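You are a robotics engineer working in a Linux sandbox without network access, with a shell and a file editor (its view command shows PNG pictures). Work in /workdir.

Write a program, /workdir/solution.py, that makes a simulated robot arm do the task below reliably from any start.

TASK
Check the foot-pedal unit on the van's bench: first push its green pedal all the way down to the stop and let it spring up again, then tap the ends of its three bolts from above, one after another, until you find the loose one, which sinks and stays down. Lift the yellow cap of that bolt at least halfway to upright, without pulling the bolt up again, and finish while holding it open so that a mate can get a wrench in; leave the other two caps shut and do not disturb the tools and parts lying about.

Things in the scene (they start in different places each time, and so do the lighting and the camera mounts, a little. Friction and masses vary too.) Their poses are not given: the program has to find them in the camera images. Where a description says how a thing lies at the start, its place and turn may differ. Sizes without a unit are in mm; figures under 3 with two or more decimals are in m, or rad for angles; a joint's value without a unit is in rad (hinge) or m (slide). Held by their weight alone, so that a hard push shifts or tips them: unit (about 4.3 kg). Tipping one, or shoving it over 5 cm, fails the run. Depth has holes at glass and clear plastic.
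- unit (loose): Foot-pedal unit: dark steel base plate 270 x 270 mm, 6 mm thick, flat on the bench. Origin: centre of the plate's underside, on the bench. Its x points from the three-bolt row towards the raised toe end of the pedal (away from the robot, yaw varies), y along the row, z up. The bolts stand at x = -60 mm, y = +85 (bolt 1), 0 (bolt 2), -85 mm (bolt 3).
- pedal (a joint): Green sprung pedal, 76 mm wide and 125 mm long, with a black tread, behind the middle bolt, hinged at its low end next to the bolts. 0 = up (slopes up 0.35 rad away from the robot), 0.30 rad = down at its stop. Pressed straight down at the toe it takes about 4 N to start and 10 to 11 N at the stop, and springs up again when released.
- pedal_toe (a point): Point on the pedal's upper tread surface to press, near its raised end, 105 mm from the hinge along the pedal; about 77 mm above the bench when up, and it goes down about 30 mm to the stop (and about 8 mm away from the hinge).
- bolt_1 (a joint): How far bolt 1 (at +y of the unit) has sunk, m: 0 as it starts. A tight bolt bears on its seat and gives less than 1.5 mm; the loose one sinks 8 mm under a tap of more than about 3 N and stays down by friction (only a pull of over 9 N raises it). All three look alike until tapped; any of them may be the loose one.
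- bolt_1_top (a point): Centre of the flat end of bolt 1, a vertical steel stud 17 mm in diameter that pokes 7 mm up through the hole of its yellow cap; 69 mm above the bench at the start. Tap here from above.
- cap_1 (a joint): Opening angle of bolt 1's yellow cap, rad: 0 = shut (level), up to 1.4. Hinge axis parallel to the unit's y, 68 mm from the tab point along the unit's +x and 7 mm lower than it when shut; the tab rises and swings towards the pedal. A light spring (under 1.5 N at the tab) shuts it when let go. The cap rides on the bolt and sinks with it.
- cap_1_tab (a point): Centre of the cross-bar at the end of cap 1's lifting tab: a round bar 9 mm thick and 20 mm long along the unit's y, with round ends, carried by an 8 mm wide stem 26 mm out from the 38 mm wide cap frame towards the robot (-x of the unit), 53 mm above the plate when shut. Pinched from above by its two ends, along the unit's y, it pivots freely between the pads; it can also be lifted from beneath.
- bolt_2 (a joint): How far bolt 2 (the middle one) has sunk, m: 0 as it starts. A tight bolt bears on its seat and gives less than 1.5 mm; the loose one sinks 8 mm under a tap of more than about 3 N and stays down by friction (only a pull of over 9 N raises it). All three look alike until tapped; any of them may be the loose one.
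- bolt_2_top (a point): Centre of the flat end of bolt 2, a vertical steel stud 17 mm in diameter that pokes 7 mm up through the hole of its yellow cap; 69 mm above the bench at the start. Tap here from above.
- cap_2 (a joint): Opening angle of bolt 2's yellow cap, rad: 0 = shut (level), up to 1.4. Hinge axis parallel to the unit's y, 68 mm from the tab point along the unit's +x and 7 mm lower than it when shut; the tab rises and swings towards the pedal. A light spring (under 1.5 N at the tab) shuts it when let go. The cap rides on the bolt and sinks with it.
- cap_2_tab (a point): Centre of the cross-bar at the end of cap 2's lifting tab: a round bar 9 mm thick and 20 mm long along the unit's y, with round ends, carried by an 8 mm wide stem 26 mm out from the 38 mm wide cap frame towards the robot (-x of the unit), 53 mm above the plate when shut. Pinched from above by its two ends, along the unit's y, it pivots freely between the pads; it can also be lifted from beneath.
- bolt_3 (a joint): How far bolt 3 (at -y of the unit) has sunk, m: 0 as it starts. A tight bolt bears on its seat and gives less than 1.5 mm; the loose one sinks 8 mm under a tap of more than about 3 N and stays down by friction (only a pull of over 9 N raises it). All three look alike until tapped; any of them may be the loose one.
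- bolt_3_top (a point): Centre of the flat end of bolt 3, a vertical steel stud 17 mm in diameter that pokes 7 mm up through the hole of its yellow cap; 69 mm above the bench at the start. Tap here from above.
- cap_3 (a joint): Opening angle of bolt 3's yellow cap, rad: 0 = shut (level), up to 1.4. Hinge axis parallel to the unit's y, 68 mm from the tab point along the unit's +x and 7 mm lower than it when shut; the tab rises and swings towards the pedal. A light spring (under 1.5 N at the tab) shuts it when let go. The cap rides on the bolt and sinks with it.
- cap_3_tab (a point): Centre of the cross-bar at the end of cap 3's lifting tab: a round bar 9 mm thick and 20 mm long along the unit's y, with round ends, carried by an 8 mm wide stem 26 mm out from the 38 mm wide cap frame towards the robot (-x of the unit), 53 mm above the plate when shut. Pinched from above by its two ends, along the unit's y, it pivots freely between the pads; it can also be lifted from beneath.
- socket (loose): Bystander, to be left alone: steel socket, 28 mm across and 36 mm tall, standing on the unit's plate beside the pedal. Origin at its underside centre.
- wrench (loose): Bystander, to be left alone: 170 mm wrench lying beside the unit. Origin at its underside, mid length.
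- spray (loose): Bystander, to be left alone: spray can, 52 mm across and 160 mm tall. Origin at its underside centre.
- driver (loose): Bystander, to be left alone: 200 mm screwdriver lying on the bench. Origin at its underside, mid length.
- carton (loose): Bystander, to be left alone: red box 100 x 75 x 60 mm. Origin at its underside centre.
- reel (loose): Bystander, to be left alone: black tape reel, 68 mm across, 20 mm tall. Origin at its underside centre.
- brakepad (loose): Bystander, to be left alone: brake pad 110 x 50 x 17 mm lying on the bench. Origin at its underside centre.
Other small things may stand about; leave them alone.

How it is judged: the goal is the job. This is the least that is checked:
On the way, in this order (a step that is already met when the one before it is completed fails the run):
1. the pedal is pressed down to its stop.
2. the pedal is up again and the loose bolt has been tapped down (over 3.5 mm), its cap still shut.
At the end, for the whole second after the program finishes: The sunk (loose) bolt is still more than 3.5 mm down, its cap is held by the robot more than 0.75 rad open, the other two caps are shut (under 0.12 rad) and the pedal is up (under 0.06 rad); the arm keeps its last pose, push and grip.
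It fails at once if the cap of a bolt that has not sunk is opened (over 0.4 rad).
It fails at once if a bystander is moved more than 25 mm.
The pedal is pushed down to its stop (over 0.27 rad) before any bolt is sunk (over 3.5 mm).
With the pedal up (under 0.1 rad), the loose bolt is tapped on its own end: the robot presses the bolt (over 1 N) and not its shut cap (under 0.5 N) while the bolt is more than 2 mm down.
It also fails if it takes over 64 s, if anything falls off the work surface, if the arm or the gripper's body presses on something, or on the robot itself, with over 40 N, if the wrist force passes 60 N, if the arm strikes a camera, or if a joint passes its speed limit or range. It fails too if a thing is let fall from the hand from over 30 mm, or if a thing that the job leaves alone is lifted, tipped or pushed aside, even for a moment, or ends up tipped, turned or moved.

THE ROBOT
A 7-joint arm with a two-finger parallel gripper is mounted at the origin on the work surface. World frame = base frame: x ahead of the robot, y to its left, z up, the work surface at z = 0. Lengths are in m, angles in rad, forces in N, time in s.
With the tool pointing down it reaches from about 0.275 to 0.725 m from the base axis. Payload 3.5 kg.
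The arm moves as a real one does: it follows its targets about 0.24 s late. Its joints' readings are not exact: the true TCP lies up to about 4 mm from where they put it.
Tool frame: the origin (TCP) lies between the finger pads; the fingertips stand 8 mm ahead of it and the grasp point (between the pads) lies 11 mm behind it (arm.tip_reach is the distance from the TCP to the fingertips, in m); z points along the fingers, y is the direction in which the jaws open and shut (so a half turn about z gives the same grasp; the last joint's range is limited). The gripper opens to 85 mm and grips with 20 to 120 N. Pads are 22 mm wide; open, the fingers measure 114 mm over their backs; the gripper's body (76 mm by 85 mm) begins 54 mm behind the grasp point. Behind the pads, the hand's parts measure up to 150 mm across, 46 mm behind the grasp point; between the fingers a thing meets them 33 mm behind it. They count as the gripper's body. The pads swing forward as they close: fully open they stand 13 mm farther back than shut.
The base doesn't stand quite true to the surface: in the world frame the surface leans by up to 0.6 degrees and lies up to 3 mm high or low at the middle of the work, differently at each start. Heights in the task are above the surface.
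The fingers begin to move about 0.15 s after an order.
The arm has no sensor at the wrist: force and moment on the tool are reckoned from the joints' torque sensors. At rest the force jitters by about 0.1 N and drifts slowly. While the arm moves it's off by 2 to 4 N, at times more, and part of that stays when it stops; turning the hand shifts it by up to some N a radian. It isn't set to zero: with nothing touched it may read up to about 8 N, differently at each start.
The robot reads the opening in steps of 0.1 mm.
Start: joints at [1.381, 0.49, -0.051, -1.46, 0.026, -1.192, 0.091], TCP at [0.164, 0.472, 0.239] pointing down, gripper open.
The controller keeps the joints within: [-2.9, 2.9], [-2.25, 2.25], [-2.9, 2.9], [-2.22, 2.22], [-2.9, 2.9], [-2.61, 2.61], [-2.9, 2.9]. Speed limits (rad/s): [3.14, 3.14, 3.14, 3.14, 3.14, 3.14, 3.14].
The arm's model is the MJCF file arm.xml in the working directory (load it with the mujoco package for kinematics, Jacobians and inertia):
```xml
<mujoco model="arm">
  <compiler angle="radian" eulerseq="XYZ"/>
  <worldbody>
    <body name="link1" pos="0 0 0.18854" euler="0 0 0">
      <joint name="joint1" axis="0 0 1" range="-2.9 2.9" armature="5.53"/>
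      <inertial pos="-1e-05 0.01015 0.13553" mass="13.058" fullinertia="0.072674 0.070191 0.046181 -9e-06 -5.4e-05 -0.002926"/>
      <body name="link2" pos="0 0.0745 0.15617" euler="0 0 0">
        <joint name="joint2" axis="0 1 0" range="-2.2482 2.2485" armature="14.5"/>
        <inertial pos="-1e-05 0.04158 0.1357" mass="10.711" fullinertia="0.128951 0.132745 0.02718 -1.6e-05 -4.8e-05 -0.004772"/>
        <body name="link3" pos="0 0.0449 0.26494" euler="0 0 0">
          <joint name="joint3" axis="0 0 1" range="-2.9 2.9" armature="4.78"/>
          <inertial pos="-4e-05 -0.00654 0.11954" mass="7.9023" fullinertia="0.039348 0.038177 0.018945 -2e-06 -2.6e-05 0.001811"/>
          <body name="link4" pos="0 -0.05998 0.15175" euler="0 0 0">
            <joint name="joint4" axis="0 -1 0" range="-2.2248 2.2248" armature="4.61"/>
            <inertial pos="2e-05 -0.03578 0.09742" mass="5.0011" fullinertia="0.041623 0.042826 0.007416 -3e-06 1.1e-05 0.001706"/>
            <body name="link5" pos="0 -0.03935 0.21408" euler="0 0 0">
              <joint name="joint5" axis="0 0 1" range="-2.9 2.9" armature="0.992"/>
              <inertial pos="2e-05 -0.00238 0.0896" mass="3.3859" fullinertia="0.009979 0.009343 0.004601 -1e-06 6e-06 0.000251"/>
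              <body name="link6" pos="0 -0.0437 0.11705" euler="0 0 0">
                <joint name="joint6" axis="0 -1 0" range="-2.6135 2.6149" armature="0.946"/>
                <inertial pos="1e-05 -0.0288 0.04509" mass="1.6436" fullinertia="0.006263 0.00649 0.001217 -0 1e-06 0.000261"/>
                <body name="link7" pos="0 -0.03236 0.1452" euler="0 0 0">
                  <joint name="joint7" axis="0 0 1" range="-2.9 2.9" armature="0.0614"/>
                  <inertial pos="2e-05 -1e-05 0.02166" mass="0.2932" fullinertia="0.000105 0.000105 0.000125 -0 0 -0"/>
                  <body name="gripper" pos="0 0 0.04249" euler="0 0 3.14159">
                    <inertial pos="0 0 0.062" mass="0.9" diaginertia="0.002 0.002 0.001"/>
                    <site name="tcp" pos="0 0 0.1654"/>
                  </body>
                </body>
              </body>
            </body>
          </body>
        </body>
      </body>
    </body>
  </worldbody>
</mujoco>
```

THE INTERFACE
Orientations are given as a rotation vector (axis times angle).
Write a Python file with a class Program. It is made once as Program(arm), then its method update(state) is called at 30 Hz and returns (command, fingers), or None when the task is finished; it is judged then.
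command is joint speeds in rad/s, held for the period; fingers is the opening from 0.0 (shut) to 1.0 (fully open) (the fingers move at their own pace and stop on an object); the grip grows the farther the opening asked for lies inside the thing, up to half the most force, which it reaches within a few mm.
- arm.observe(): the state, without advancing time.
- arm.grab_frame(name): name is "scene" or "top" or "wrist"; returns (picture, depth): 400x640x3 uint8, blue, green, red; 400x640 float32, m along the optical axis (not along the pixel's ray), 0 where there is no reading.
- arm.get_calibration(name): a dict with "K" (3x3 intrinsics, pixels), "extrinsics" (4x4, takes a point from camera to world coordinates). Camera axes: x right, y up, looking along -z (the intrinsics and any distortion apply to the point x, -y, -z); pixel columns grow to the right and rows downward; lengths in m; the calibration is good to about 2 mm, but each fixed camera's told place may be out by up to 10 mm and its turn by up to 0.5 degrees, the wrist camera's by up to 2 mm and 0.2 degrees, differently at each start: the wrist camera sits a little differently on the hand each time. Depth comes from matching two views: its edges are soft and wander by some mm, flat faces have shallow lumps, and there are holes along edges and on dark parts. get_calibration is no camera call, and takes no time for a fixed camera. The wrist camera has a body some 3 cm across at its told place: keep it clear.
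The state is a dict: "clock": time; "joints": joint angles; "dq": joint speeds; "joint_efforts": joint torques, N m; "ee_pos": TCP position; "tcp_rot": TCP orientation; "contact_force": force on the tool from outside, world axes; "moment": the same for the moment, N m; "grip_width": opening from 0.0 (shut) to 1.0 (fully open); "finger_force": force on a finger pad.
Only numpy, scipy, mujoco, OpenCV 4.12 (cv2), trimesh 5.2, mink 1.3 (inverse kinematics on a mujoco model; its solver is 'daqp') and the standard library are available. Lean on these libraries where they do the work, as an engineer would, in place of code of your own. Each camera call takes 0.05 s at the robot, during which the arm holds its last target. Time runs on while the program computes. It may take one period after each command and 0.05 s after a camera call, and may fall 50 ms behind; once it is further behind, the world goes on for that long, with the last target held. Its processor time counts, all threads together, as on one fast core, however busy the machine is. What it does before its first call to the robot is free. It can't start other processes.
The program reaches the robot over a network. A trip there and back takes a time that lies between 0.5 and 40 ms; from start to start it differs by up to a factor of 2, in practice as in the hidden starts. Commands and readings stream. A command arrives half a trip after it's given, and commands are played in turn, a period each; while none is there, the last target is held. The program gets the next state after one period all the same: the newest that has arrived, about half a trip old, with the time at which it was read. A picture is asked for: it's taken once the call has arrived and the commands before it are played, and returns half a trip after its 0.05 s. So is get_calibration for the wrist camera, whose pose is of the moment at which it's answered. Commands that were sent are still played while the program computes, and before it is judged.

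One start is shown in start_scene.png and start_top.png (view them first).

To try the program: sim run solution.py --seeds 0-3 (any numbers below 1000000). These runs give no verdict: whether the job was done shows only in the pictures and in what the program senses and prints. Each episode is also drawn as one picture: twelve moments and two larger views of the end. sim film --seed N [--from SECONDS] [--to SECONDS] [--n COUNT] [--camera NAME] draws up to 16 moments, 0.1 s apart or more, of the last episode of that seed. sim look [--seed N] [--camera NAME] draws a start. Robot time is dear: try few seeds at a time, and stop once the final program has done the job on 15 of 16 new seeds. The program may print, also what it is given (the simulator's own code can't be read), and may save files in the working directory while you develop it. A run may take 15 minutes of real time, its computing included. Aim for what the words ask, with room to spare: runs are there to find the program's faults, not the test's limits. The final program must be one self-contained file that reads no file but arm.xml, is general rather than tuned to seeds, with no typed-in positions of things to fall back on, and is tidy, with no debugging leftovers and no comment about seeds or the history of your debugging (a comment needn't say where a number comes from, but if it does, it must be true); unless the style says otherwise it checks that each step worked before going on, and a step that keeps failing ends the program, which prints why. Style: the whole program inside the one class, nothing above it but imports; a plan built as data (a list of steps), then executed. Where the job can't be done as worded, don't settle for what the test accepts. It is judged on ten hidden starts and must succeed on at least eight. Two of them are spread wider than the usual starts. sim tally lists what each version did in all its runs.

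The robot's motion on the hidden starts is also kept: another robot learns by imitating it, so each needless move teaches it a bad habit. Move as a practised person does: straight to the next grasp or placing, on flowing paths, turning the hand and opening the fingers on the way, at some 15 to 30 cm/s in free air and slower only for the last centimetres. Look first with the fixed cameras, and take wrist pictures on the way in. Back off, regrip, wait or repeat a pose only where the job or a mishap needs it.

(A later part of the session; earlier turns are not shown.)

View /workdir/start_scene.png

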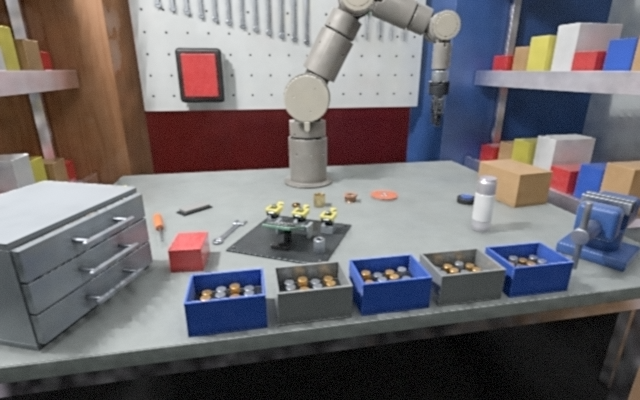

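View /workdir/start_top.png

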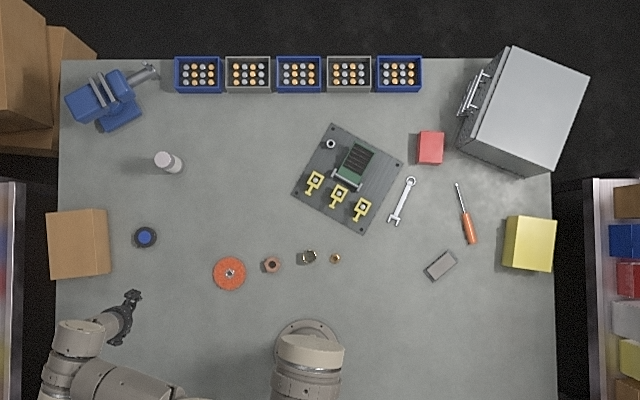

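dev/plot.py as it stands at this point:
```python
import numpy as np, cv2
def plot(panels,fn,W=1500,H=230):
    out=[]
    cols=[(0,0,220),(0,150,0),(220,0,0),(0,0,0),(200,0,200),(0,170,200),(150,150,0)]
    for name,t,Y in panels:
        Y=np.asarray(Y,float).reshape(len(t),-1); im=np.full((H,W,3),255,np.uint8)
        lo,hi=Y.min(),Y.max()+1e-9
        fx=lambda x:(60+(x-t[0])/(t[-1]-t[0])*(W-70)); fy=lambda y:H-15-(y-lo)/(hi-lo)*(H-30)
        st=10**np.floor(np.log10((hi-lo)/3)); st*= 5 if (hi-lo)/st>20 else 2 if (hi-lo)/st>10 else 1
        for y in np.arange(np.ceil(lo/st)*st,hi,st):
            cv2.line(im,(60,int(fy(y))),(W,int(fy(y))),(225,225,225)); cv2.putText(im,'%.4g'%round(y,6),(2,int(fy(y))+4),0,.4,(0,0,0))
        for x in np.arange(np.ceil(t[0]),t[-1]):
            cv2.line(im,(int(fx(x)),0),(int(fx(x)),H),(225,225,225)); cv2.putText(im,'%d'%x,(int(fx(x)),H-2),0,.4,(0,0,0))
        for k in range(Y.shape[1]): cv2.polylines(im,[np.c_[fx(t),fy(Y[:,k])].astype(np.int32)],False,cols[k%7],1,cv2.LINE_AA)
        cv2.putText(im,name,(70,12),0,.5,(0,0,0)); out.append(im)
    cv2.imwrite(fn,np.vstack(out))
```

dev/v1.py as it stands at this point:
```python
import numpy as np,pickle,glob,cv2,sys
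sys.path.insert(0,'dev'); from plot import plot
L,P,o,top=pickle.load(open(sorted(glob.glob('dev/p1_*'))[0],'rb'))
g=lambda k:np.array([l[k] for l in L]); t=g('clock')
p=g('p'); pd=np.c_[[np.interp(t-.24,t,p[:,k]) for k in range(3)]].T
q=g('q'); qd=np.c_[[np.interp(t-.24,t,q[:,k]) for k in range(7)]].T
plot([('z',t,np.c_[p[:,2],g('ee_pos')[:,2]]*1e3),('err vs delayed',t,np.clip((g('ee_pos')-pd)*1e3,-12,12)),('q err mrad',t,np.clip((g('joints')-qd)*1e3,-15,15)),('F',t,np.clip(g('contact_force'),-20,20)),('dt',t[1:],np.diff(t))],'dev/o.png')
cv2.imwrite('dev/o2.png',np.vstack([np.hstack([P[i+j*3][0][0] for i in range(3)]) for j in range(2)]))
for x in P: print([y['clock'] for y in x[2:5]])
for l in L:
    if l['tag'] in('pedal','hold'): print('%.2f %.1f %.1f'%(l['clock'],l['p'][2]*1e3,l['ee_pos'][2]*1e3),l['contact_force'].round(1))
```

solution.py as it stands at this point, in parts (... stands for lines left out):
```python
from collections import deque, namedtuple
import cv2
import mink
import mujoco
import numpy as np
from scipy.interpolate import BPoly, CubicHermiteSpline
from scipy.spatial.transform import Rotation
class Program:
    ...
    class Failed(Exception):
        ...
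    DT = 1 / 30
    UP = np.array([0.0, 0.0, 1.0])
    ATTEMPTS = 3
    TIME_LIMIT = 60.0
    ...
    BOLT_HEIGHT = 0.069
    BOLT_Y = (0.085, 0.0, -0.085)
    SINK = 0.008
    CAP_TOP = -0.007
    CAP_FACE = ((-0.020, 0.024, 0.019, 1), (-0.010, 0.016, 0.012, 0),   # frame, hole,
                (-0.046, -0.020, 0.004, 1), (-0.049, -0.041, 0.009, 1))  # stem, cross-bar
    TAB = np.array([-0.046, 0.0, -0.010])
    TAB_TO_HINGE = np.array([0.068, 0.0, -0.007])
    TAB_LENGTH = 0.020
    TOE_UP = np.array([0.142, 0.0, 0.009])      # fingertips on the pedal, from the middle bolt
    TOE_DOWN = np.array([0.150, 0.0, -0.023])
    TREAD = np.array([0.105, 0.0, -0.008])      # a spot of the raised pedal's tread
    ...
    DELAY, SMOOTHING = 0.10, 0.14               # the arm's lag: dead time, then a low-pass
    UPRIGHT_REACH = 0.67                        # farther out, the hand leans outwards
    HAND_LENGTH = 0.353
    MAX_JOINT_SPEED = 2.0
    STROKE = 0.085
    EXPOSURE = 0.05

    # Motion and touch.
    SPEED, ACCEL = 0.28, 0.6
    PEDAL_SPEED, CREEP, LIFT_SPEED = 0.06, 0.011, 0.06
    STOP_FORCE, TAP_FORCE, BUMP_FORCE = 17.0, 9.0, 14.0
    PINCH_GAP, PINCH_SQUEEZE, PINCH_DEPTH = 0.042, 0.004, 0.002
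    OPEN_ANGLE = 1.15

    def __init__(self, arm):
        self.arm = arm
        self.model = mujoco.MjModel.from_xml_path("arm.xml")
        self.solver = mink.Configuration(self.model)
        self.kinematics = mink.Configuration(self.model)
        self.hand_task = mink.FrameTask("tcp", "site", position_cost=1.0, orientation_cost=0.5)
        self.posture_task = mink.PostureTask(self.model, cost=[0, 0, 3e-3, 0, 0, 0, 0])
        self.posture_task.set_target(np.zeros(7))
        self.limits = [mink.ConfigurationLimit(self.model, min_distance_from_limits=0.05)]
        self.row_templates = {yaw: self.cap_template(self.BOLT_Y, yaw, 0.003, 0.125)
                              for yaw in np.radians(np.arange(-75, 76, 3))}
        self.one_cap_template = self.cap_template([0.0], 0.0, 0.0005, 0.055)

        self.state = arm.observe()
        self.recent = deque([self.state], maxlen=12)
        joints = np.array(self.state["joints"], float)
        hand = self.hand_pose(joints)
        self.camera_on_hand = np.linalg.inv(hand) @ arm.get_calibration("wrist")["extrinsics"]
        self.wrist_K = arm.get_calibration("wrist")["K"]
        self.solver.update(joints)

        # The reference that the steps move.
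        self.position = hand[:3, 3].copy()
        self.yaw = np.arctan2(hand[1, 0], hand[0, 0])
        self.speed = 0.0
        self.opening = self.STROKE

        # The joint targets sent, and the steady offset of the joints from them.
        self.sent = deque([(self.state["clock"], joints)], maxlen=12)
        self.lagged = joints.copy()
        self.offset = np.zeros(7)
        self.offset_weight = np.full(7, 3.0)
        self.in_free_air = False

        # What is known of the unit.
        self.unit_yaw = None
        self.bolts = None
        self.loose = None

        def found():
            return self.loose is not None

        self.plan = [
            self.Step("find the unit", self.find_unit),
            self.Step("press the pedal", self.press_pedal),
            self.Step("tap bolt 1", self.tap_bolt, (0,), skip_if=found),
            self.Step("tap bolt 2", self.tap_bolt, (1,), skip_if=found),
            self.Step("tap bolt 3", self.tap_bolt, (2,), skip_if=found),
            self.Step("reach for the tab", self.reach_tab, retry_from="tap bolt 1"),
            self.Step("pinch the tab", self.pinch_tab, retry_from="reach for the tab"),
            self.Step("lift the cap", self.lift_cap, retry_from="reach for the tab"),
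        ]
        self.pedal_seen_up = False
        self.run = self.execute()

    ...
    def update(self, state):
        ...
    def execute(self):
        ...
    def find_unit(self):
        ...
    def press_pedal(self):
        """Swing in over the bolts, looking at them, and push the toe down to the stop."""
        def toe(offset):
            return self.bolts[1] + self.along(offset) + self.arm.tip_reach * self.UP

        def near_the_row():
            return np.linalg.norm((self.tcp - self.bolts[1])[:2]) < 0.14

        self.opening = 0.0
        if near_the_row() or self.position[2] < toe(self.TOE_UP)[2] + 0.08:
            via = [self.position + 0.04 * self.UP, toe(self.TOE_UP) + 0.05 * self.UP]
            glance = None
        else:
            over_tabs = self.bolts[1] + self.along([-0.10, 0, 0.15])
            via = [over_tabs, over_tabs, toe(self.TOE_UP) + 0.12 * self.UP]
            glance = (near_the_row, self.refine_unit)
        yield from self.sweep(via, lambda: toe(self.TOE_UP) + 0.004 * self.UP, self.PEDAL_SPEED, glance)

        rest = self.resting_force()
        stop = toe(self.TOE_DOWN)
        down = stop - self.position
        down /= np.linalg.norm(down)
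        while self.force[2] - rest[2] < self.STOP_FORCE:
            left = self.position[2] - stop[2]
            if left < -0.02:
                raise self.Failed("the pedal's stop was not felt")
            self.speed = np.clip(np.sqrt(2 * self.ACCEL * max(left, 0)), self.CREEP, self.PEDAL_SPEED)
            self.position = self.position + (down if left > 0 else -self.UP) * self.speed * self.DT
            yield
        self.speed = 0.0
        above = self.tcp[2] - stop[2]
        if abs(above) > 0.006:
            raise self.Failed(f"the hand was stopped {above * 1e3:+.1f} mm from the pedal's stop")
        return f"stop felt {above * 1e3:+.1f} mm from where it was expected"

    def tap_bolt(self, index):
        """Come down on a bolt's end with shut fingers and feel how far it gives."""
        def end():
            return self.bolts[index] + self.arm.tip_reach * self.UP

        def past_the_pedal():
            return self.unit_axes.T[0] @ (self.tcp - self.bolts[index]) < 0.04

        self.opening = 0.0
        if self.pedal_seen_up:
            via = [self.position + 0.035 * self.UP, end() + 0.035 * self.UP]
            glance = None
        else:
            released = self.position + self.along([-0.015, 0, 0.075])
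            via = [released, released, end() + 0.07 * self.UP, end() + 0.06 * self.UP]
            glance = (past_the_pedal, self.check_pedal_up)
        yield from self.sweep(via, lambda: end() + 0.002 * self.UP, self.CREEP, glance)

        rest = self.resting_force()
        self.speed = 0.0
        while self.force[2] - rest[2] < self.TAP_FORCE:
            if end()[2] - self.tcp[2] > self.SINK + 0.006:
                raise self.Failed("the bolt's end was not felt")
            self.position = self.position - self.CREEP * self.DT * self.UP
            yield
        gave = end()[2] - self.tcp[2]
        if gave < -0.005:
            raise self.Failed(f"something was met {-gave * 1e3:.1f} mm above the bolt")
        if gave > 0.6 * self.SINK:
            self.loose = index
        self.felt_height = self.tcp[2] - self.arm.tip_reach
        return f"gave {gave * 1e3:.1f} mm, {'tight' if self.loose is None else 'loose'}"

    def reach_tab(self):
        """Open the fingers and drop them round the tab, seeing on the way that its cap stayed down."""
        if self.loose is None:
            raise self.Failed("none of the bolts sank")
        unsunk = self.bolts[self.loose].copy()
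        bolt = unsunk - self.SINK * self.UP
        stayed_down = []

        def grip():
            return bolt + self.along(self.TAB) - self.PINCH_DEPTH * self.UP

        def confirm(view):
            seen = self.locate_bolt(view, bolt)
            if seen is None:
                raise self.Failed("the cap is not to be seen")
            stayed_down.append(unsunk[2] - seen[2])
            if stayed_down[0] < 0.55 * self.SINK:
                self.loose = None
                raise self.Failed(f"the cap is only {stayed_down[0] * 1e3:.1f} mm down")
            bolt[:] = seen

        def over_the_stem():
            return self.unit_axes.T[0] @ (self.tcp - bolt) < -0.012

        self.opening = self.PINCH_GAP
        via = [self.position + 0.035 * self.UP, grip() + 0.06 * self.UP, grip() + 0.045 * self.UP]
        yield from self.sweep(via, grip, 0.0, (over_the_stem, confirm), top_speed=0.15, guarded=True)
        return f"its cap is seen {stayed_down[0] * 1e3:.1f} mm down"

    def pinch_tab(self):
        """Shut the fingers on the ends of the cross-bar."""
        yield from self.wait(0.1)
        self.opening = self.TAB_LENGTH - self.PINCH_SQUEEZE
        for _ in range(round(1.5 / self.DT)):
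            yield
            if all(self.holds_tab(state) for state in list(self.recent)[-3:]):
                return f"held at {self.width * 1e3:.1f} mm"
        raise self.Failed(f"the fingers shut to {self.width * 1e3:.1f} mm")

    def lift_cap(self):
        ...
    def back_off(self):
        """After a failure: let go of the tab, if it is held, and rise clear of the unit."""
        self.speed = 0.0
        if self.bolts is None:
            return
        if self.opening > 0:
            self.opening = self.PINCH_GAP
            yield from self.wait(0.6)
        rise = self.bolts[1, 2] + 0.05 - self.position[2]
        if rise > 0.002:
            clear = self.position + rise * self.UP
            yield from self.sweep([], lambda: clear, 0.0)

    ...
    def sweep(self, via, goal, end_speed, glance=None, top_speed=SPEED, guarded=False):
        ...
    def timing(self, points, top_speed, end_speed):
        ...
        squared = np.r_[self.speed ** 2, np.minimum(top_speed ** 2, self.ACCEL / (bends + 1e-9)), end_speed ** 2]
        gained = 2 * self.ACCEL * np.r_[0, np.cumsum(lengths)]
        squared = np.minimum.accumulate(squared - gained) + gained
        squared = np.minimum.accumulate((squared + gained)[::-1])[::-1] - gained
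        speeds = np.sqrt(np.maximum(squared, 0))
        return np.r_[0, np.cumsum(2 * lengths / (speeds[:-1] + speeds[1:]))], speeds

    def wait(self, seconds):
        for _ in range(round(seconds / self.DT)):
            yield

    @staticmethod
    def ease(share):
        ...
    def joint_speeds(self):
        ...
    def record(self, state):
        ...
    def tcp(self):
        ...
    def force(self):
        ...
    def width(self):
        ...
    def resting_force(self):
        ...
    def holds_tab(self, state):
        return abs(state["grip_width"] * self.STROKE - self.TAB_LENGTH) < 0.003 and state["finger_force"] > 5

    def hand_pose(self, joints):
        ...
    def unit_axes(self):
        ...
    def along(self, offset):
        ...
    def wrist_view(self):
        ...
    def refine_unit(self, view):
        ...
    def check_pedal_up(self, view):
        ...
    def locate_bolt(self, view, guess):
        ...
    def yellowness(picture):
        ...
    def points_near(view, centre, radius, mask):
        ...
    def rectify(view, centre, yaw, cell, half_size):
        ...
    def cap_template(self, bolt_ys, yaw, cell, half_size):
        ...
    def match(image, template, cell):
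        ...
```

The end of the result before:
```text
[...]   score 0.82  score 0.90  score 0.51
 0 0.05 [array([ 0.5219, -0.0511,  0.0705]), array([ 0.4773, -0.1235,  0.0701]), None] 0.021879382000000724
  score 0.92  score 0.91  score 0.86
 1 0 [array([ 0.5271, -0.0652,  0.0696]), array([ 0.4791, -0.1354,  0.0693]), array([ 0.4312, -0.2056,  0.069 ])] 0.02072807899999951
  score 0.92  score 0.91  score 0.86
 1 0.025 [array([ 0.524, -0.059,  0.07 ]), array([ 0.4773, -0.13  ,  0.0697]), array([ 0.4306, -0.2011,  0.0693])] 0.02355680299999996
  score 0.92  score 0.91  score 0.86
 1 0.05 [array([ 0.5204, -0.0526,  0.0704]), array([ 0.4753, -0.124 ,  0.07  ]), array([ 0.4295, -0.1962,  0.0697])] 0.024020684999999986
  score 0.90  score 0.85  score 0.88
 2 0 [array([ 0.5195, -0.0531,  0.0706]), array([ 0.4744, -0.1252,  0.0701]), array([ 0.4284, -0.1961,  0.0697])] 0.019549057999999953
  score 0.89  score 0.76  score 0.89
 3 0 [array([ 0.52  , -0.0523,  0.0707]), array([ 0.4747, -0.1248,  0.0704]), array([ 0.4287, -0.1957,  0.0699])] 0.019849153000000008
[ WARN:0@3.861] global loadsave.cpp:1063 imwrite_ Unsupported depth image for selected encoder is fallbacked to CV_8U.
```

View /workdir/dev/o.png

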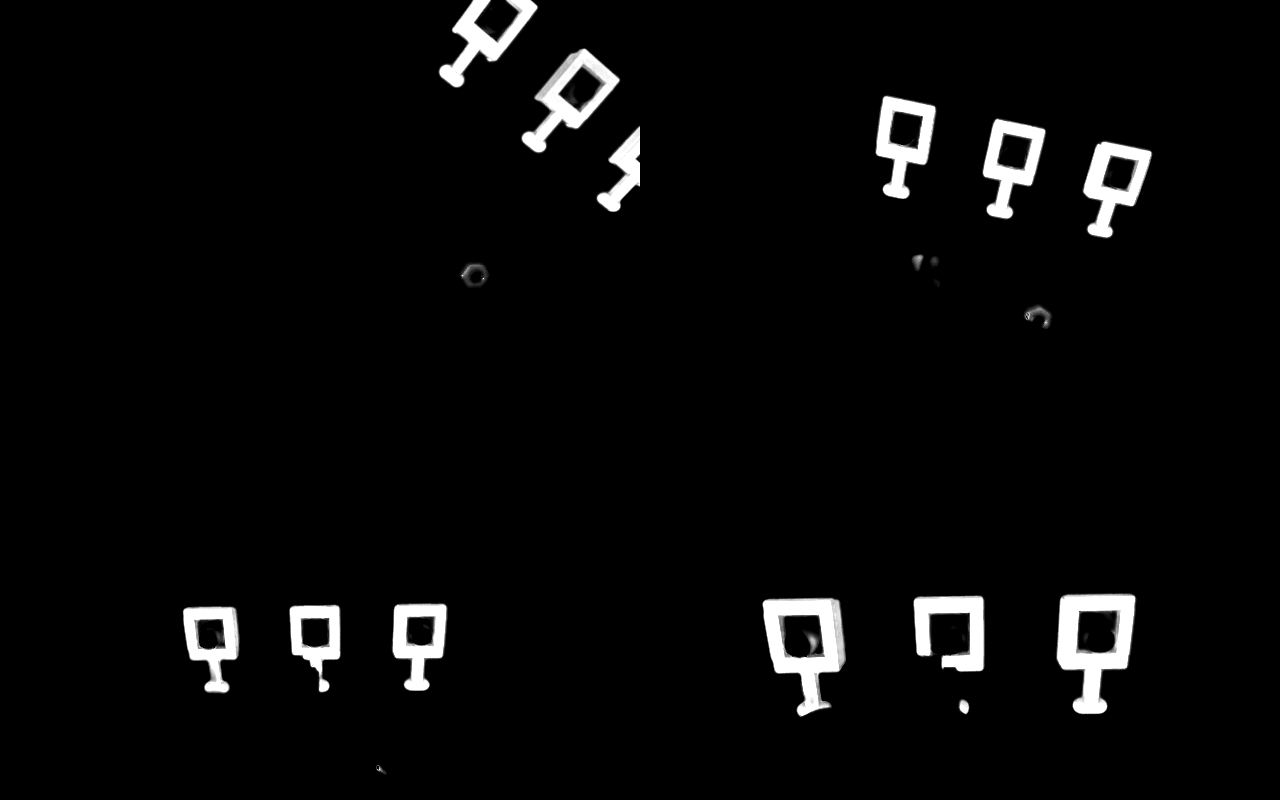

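```bash
cd /workdir && sed -i 's/^        self.arm = arm$/        self.arm = arm\n        cv2.setNumThreads(1)/' solution.py && cat > dev/tail.py <<'E'


import pickle, time
Base = Program
class Program(Base):
    def __init__(s, arm):
        s.L=[]; s.P=[]; s.id=int(time.time()*1000)
        super().__init__(arm)
        s.first=s.state
    def wrist_view(s):
        g=s.arm.grab_frame; keep=[]
        class W:
            tip_reach=s.arm.tip_reach; observe=s.arm.observe
            def grab_frame(_,n): keep.append(g(n)); return keep[0]
        a=s.arm; s.arm=W(); v=super().wrist_view(); s.arm=a
        s.P.append((keep[0],v.K,v.pose,s.state['clock'])); return v
    def update(s,st):
        r=super().update(st)
        s.L.append(dict(st,p=s.position.copy(),off=s.offset.copy(),yaw=s.unit_yaw,bolts=None if s.bolts is None else s.bolts.copy(),cmd=None if r is None else r[0]))
        if r is None:
            time.sleep(0); s.wrist_view()
            pickle.dump((s.L,s.P,s.loose),open('dev/r_%d.pkl'%s.id,'wb')); print('log',s.id)
        return r
E
cat > dev/run.sh <<'E'
cd /workdir; cat solution.py dev/tail.py > dev/logged.py; sim run dev/logged.py --seeds $1
E
cat > dev/show.py <<'E'
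import numpy as np,pickle,glob,cv2,sys
from scipy.spatial.transform import Rotation as R
sys.path.insert(0,'dev'); from plot import plot
L,P,loose=pickle.load(open('dev/r_%s.pkl'%sys.argv[1],'rb'))
g=lambda k:np.array([l[k] for l in L]); t=g('clock'); A=R.from_euler('z',L[-1]['yaw']).as_matrix(); b=L[-1]['bolts'][1]
U=(g('ee_pos')-b)@A*1e3; Ur=(g('p')-b)@A*1e3; F=g('contact_force')@A; F-=F[np.searchsorted(t,3.6)]
plot([('z',t,np.clip(np.c_[Ur[:,2],U[:,2]],-50,90)),('xy',t,np.clip(np.c_[Ur[:,:2],U[:,:2]],-120,170)),('speed',t[1:],np.linalg.norm(np.diff(U,axis=0),axis=1)/np.diff(t)),('F',t,F),('off',t,g('off')*1e3),('grip',t,np.c_[g('grip_width')*85,g('finger_force')])],'dev/o.png',W=1800,H=240)
I=[p[0][0] for p in P]; I+= [I[0]*0]*(len(I)%2)
cv2.imwrite('dev/o2.png',np.vstack([np.hstack(I[i:i+2]) for i in range(0,len(I),2)])); print([p[3] for p in P])
E
bash dev/run.sh 0-1
```

```text
seed 0: stopped at 2.54 s: the program stopped with an error, or used up its computing time (2.54 s)
  peaks (forces smoothed over 0.04 s; joint_speed as a share of its limit): {'wrist_N': 0.88, 'joint_speed': 0.27}
  printed:
    Traceback (most recent call last):
      File "/workdir/dev/logged.py", line 545, in update
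        r=super().update(st)
      File "/workdir/dev/logged.py", line 123, in update
        next(self.run)
        ~~~~^^^^^^^^^^
      File "/workdir/dev/logged.py", line 138, in execute
        result = yield from step.action(*step.args)
                 ^^^^^^^^^^^^^^^^^^^^^^^^^^^^^^^^^^
      File "/workdir/dev/logged.py", line 184, in press_pedal
        yield from self.sweep(via, lambda: toe(self.TOE_UP) + 0.004 * self.UP, self.PEDAL_SPEED, glance)
      File "/workdir/dev/logged.py", line 330, in sweep
        glance[1](self.wrist_view())
                  ~~~~~~~~~~~~~~~^^
      File "/workdir/dev/logged.py", line 542, in wrist_view
        a=s.arm; s.arm=W(); v=super().wrist_view(); s.arm=a
                              ~~~~~~~~~~~~~~~~~~^^
      File "/workdir/dev/logged.py", line 438, in wrist_view
        after = self.arm.observe()
    TypeError: make.<locals>.<lambda>() takes 0 positional arguments but 1 was given
      0.0 s  find the unit: middle bolt at [ 0.482 -0.12   0.069], yaw -0.58, match 0.87
seed 1: stopped at 2.07 s: the program stopped with an error, or used up its computing time (2.07 s)
  peaks (forces smoothed over 0.04 s; joint_speed as a share of its limit): {'wrist_N': 1.0, 'joint_speed': 0.23}
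  printed:
    Traceback (most recent call last):
      File "/workdir/dev/logged.py", line 545, in update
        r=super().update(st)
      File "/workdir/dev/logged.py", line 123, in update
        next(self.run)
        ~~~~^^^^^^^^^^
      File "/workdir/dev/logged.py", line 138, in execute
        result = yield from step.action(*step.args)
                 ^^^^^^^^^^^^^^^^^^^^^^^^^^^^^^^^^^
      File "/workdir/dev/logged.py", line 184, in press_pedal
        yield from self.sweep(via, lambda: toe(self.TOE_UP) + 0.004 * self.UP, self.PEDAL_SPEED, glance)
      File "/workdir/dev/logged.py", line 330, in sweep
        glance[1](self.wrist_view())
                  ~~~~~~~~~~~~~~~^^
      File "/workdir/dev/logged.py", line 542, in wrist_view
        a=s.arm; s.arm=W(); v=super().wrist_view(); s.arm=a
                              ~~~~~~~~~~~~~~~~~~^^
      File "/workdir/dev/logged.py", line 438, in wrist_view
        after = self.arm.observe()
    TypeError: make.<locals>.<lambda>() takes 0 positional arguments but 1 was given
      0.0 s  find the unit: middle bolt at [0.518 0.063 0.069], yaw -0.21, match 0.86
seed 0 drawn, picture: /workdir/pics/film_8_0.png
seed 1 drawn, picture: /workdir/pics/film_8_1.png
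2 run
```

```bash
cd /workdir && sed -i 's/observe=s.arm.observe/observe=staticmethod(s.arm.observe)/' dev/tail.py && bash dev/run.sh 0
```

```text
seed 0: ran (23.22 s, 0.05 s of it while the program computed)
  peaks (forces smoothed over 0.04 s; joint_speed as a share of its limit): {'wrist_N': 37.9, 'joint_speed': 0.27}
  printed:
      0.0 s  find the unit: middle bolt at [ 0.482 -0.12   0.069], yaw -0.58, match 0.87
      4.6 s  press the pedal: stop felt -0.2 mm from where it was expected
      6.6 s  tap bolt 1: gave -0.8 mm, tight
      7.9 s  tap bolt 2: gave -0.1 mm, tight
      9.7 s  tap bolt 3: gave 7.2 mm, loose
     10.9 s  reach for the tab: its cap is seen 7.4 mm down
     12.5 s  pinch the tab failed: the fingers shut to 16.6 mm
     14.9 s  reach for the tab: its cap is seen 7.4 mm down
     16.5 s  pinch the tab failed: the fingers shut to 16.6 mm
     19.0 s  reach for the tab: its cap is seen 7.4 mm down
     20.6 s  pinch the tab failed: the fingers shut to 16.6 mm
    Stopped: 'pinch the tab' failed 3 times, last because the fingers shut to 16.6 mm.
    log 1799222991602
seed 0 drawn, picture: /workdir/pics/film_9_0.png
1 run
```

```bash
cd /workdir && python dev/show.py 1799222991602; sim film --seed 0 --from 11 --to 14 --n 9 --camera wrist
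```

View /workdir/dev/o.png

View /workdir/dev/o2.png

```text
[2.4917, 5.775, 10.3083, 13.7583, 17.8083, 21.8667]
picture: /workdir/pics/part_0_0.png
```

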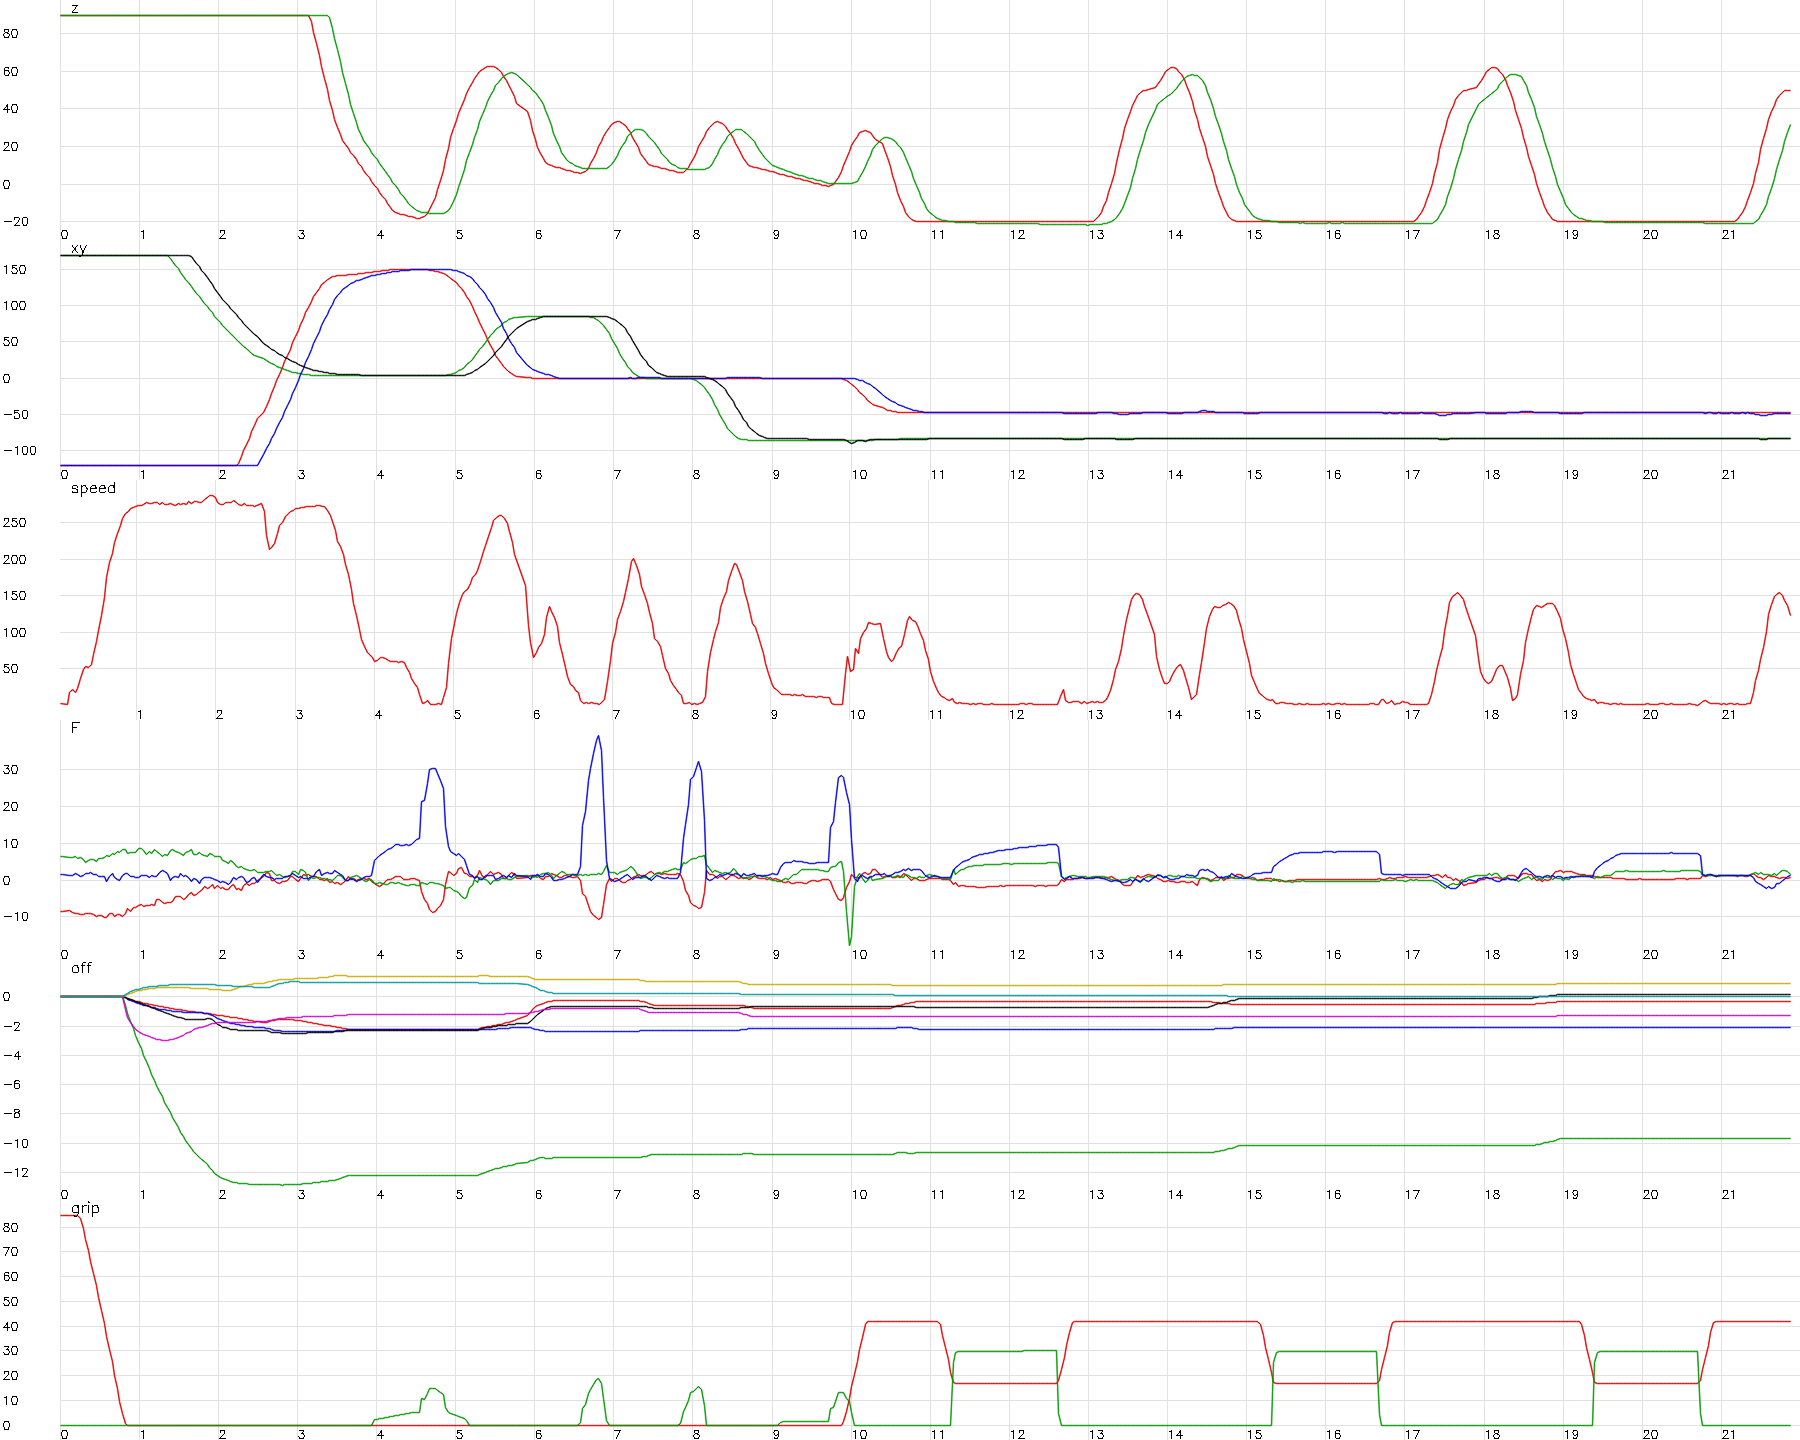

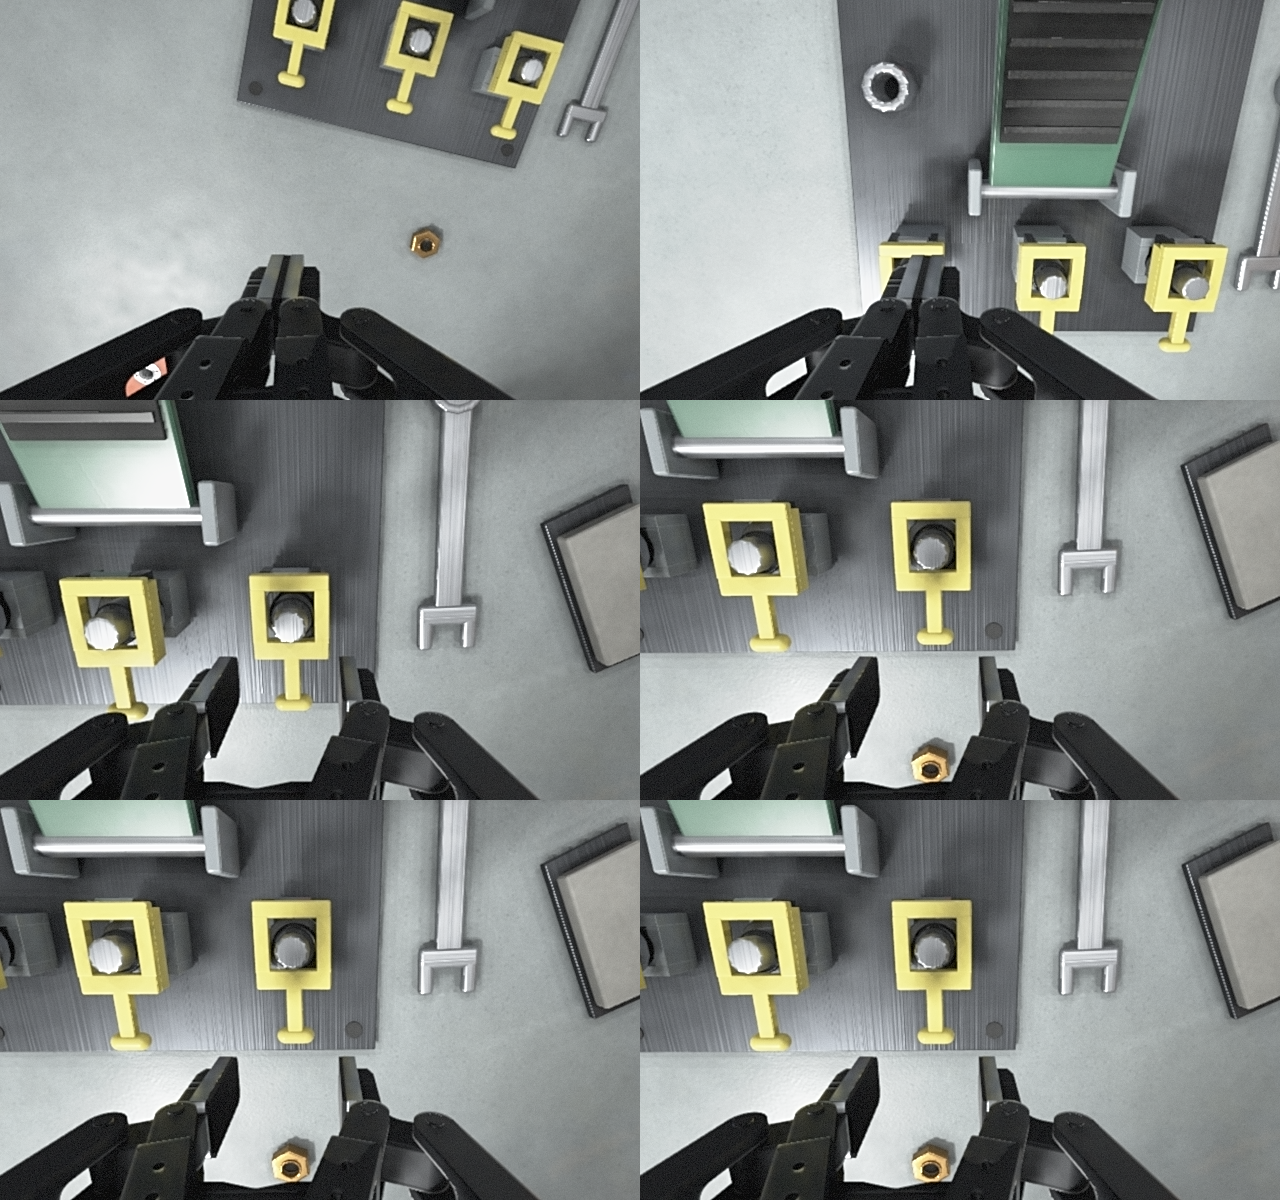

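```bash
cd /workdir && python - <<'E'
s=open('solution.py').read()
def rep(a,b):
    global s
    assert s.count(a)==1,(s.count(a),a); s=s.replace(a,b)
rep("PEDAL_SPEED, CREEP, LIFT_SPEED = 0.06, 0.011, 0.06","PEDAL_SPEED, CREEP, LIFT_SPEED = 0.06, 0.010, 0.08")
rep("17.0, 9.0, 14.0","17.0, 8.5, 14.0")
rep("[:2]) < 0.14","[:2]) < 0.10")
rep("[-0.10, 0, 0.15]","[-0.07, 0, 0.15]")
rep("""        self.speed = 0.0
        above = self.tcp[2] - stop[2]
""","""        self.let_up()
        above = self.tcp[2] - stop[2]
""")
rep("""            released = self.position + self.along([-0.015, 0, 0.075])
            via = [released, released, end() + 0.07 * self.UP, end() + 0.06 * self.UP]
""","""            released = self.position + self.along([-0.012, 0, 0.055])
            via = [released, released + 0.04 * self.UP, end() + 0.085 * self.UP]
""")
rep("""        rest = self.resting_force()
        self.speed = 0.0
        while self.force[2] - rest[2] < self.TAP_FORCE:
            if end()[2] - self.tcp[2] > self.SINK + 0.006:
                raise self.Failed("the bolt's end was not felt")
            self.position = self.position - self.CREEP * self.DT * self.UP
            yield
        gave = end()[2] - self.tcp[2]
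        if gave < -0.005:
            raise self.Failed(f"something was met {-gave * 1e3:.1f} mm above the bolt")
        if gave > 0.6 * self.SINK:
            self.loose = index
        self.felt_height = self.tcp[2] - self.arm.tip_reach
        return f"gave {gave * 1e3:.1f} mm, {'tight' if self.loose is None else 'loose'}"
""","""        rest = self.resting_force()
        seen_top = end()[2]
        felt_top = None
        while self.force[2] - rest[2] < self.TAP_FORCE:
            if felt_top is None and self.state["finger_force"] > 0.5:
                felt_top = self.tcp[2]
            if seen_top - self.tcp[2] > self.SINK + 0.006:
                raise self.Failed("the bolt's end was not felt")
            self.position = self.position - self.CREEP * self.DT * self.UP
            yield
        self.let_up()
        if self.tcp[2] - seen_top > 0.005:
            raise self.Failed("something was met above the bolt")
        # Touch gives the better height, unless the bolt was already down.
        top = felt_top if felt_top is not None and abs(felt_top - seen_top) < 0.004 else seen_top
        gave = top - self.tcp[2]
        if gave > 0.55 * self.SINK:
            self.loose = index
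        return f"gave {gave * 1e3:.1f} mm, {'tight' if self.loose is None else 'loose'}"
""")
rep("""        self.opening = self.PINCH_GAP
        via = [self.position + 0.035 * self.UP, grip() + 0.06 * self.UP, grip() + 0.045 * self.UP]
        yield from self.sweep(via, grip, 0.0, (over_the_stem, confirm), top_speed=0.15, guarded=True)
""","""        off_the_bolt = self.position[2] + 0.008
        via = [self.position + 0.035 * self.UP, grip() + 0.075 * self.UP]
        for _ in self.sweep(via, grip, 0.0, (over_the_stem, confirm), top_speed=0.15, guarded=True):
            if self.position[2] > off_the_bolt:
                self.opening = self.PINCH_GAP
            yield
""")
rep("""        yield from self.wait(0.1)
        self.opening = self.TAB_LENGTH - self.PINCH_SQUEEZE
""","""        yield from self.wait(0.13)
        self.unloaded_force = self.resting_force()
        self.opening = self.TAB_LENGTH - self.PINCH_SQUEEZE
""")
rep("""            if all(self.holds_tab(state) for state in list(self.recent)[-3:]):
                return f"held at {self.width * 1e3:.1f} mm"
        raise self.Failed(f"the fingers shut to {self.width * 1e3:.1f} mm")
""","""            if all(self.holds_tab(state) for state in list(self.recent)[-2:]):
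                return f"held with {self.state['finger_force']:.0f} N"
        raise self.Failed(f"the fingers shut to {self.width * 1e3:.1f} mm with {self.state['finger_force']:.0f} N")
""")
rep("""        rest = self.resting_force()
        radius =""","""        rest = self.unloaded_force
        radius =""")
rep("""        self.loose = None

        def found""","""        self.pedal_seen_up = False
        self.loose = None
        self.unloaded_force = None

        def found""")
rep("""        self.pedal_seen_up = False
        self.run""","""        self.run""")
rep("""    def wait(self""","""    def let_up(self):
        \"\"\"End a press: the reference, which ran on ahead, returns to the hand and starts to rise.\"\"\"
        self.position = np.r_[self.position[:2], self.tcp[2] + 0.001]
        self.speed = 0.04

    def wait(self""")
rep("""< 0.003 and state["finger_force"] > 5""","""< 0.006 and state["finger_force"] > 10""")
open('solution.py','w').write(s)
E
bash dev/run.sh 0-2
```

```text
seed 0: ran (14.36 s)
  peaks (forces smoothed over 0.04 s; joint_speed as a share of its limit): {'wrist_N': 26.35, 'joint_speed': 0.26}
  printed:
      0.0 s  find the unit: middle bolt at [ 0.482 -0.12   0.069], yaw -0.58, match 0.87
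      4.6 s  press the pedal: stop felt +0.0 mm from where it was expected
      6.4 s  tap bolt 1: gave 0.4 mm, tight
      7.7 s  tap bolt 2: gave 0.1 mm, tight
      9.6 s  tap bolt 3: gave 7.9 mm, loose
     10.6 s  reach for the tab: its cap is seen 7.5 mm down
     11.1 s  pinch the tab: held with 30 N
     13.0 s  lift the cap: held 1.14 rad open
    log 1799223106138
seed 1: ran (12.97 s)
  peaks (forces smoothed over 0.04 s; joint_speed as a share of its limit): {'wrist_N': 26.49, 'joint_speed': 0.27}
  printed:
      0.0 s  find the unit: middle bolt at [0.518 0.063 0.069], yaw -0.21, match 0.86
      4.3 s  press the pedal: stop felt -0.9 mm from where it was expected
      6.2 s  tap bolt 1: gave 0.0 mm, tight
      8.2 s  tap bolt 2: gave 7.8 mm, loose
      9.2 s  reach for the tab: its cap is seen 7.7 mm down
      9.7 s  pinch the tab: held with 30 N
     11.6 s  lift the cap: held 1.14 rad open
    log 1799223106139
seed 2: ran (11.69 s)
  peaks (forces smoothed over 0.04 s; joint_speed as a share of its limit): {'wrist_N': 27.8, 'joint_speed': 0.31}
  printed:
      0.0 s  find the unit: middle bolt at [ 0.56  -0.054  0.069], yaw 0.05, match 0.91
      4.5 s  press the pedal: stop felt +1.2 mm from where it was expected
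      6.9 s  tap bolt 1: gave 7.8 mm, loose
      7.9 s  reach for the tab: its cap is seen 7.3 mm down
      8.4 s  pinch the tab: held with 30 N
     10.3 s  lift the cap: held 1.14 rad open
    log 1799223106138
seed 0 drawn, picture: /workdir/pics/film_12_0.png
seed 1 drawn, picture: /workdir/pics/film_12_1.png
seed 2 drawn, picture: /workdir/pics/film_12_2.png
3 run
```

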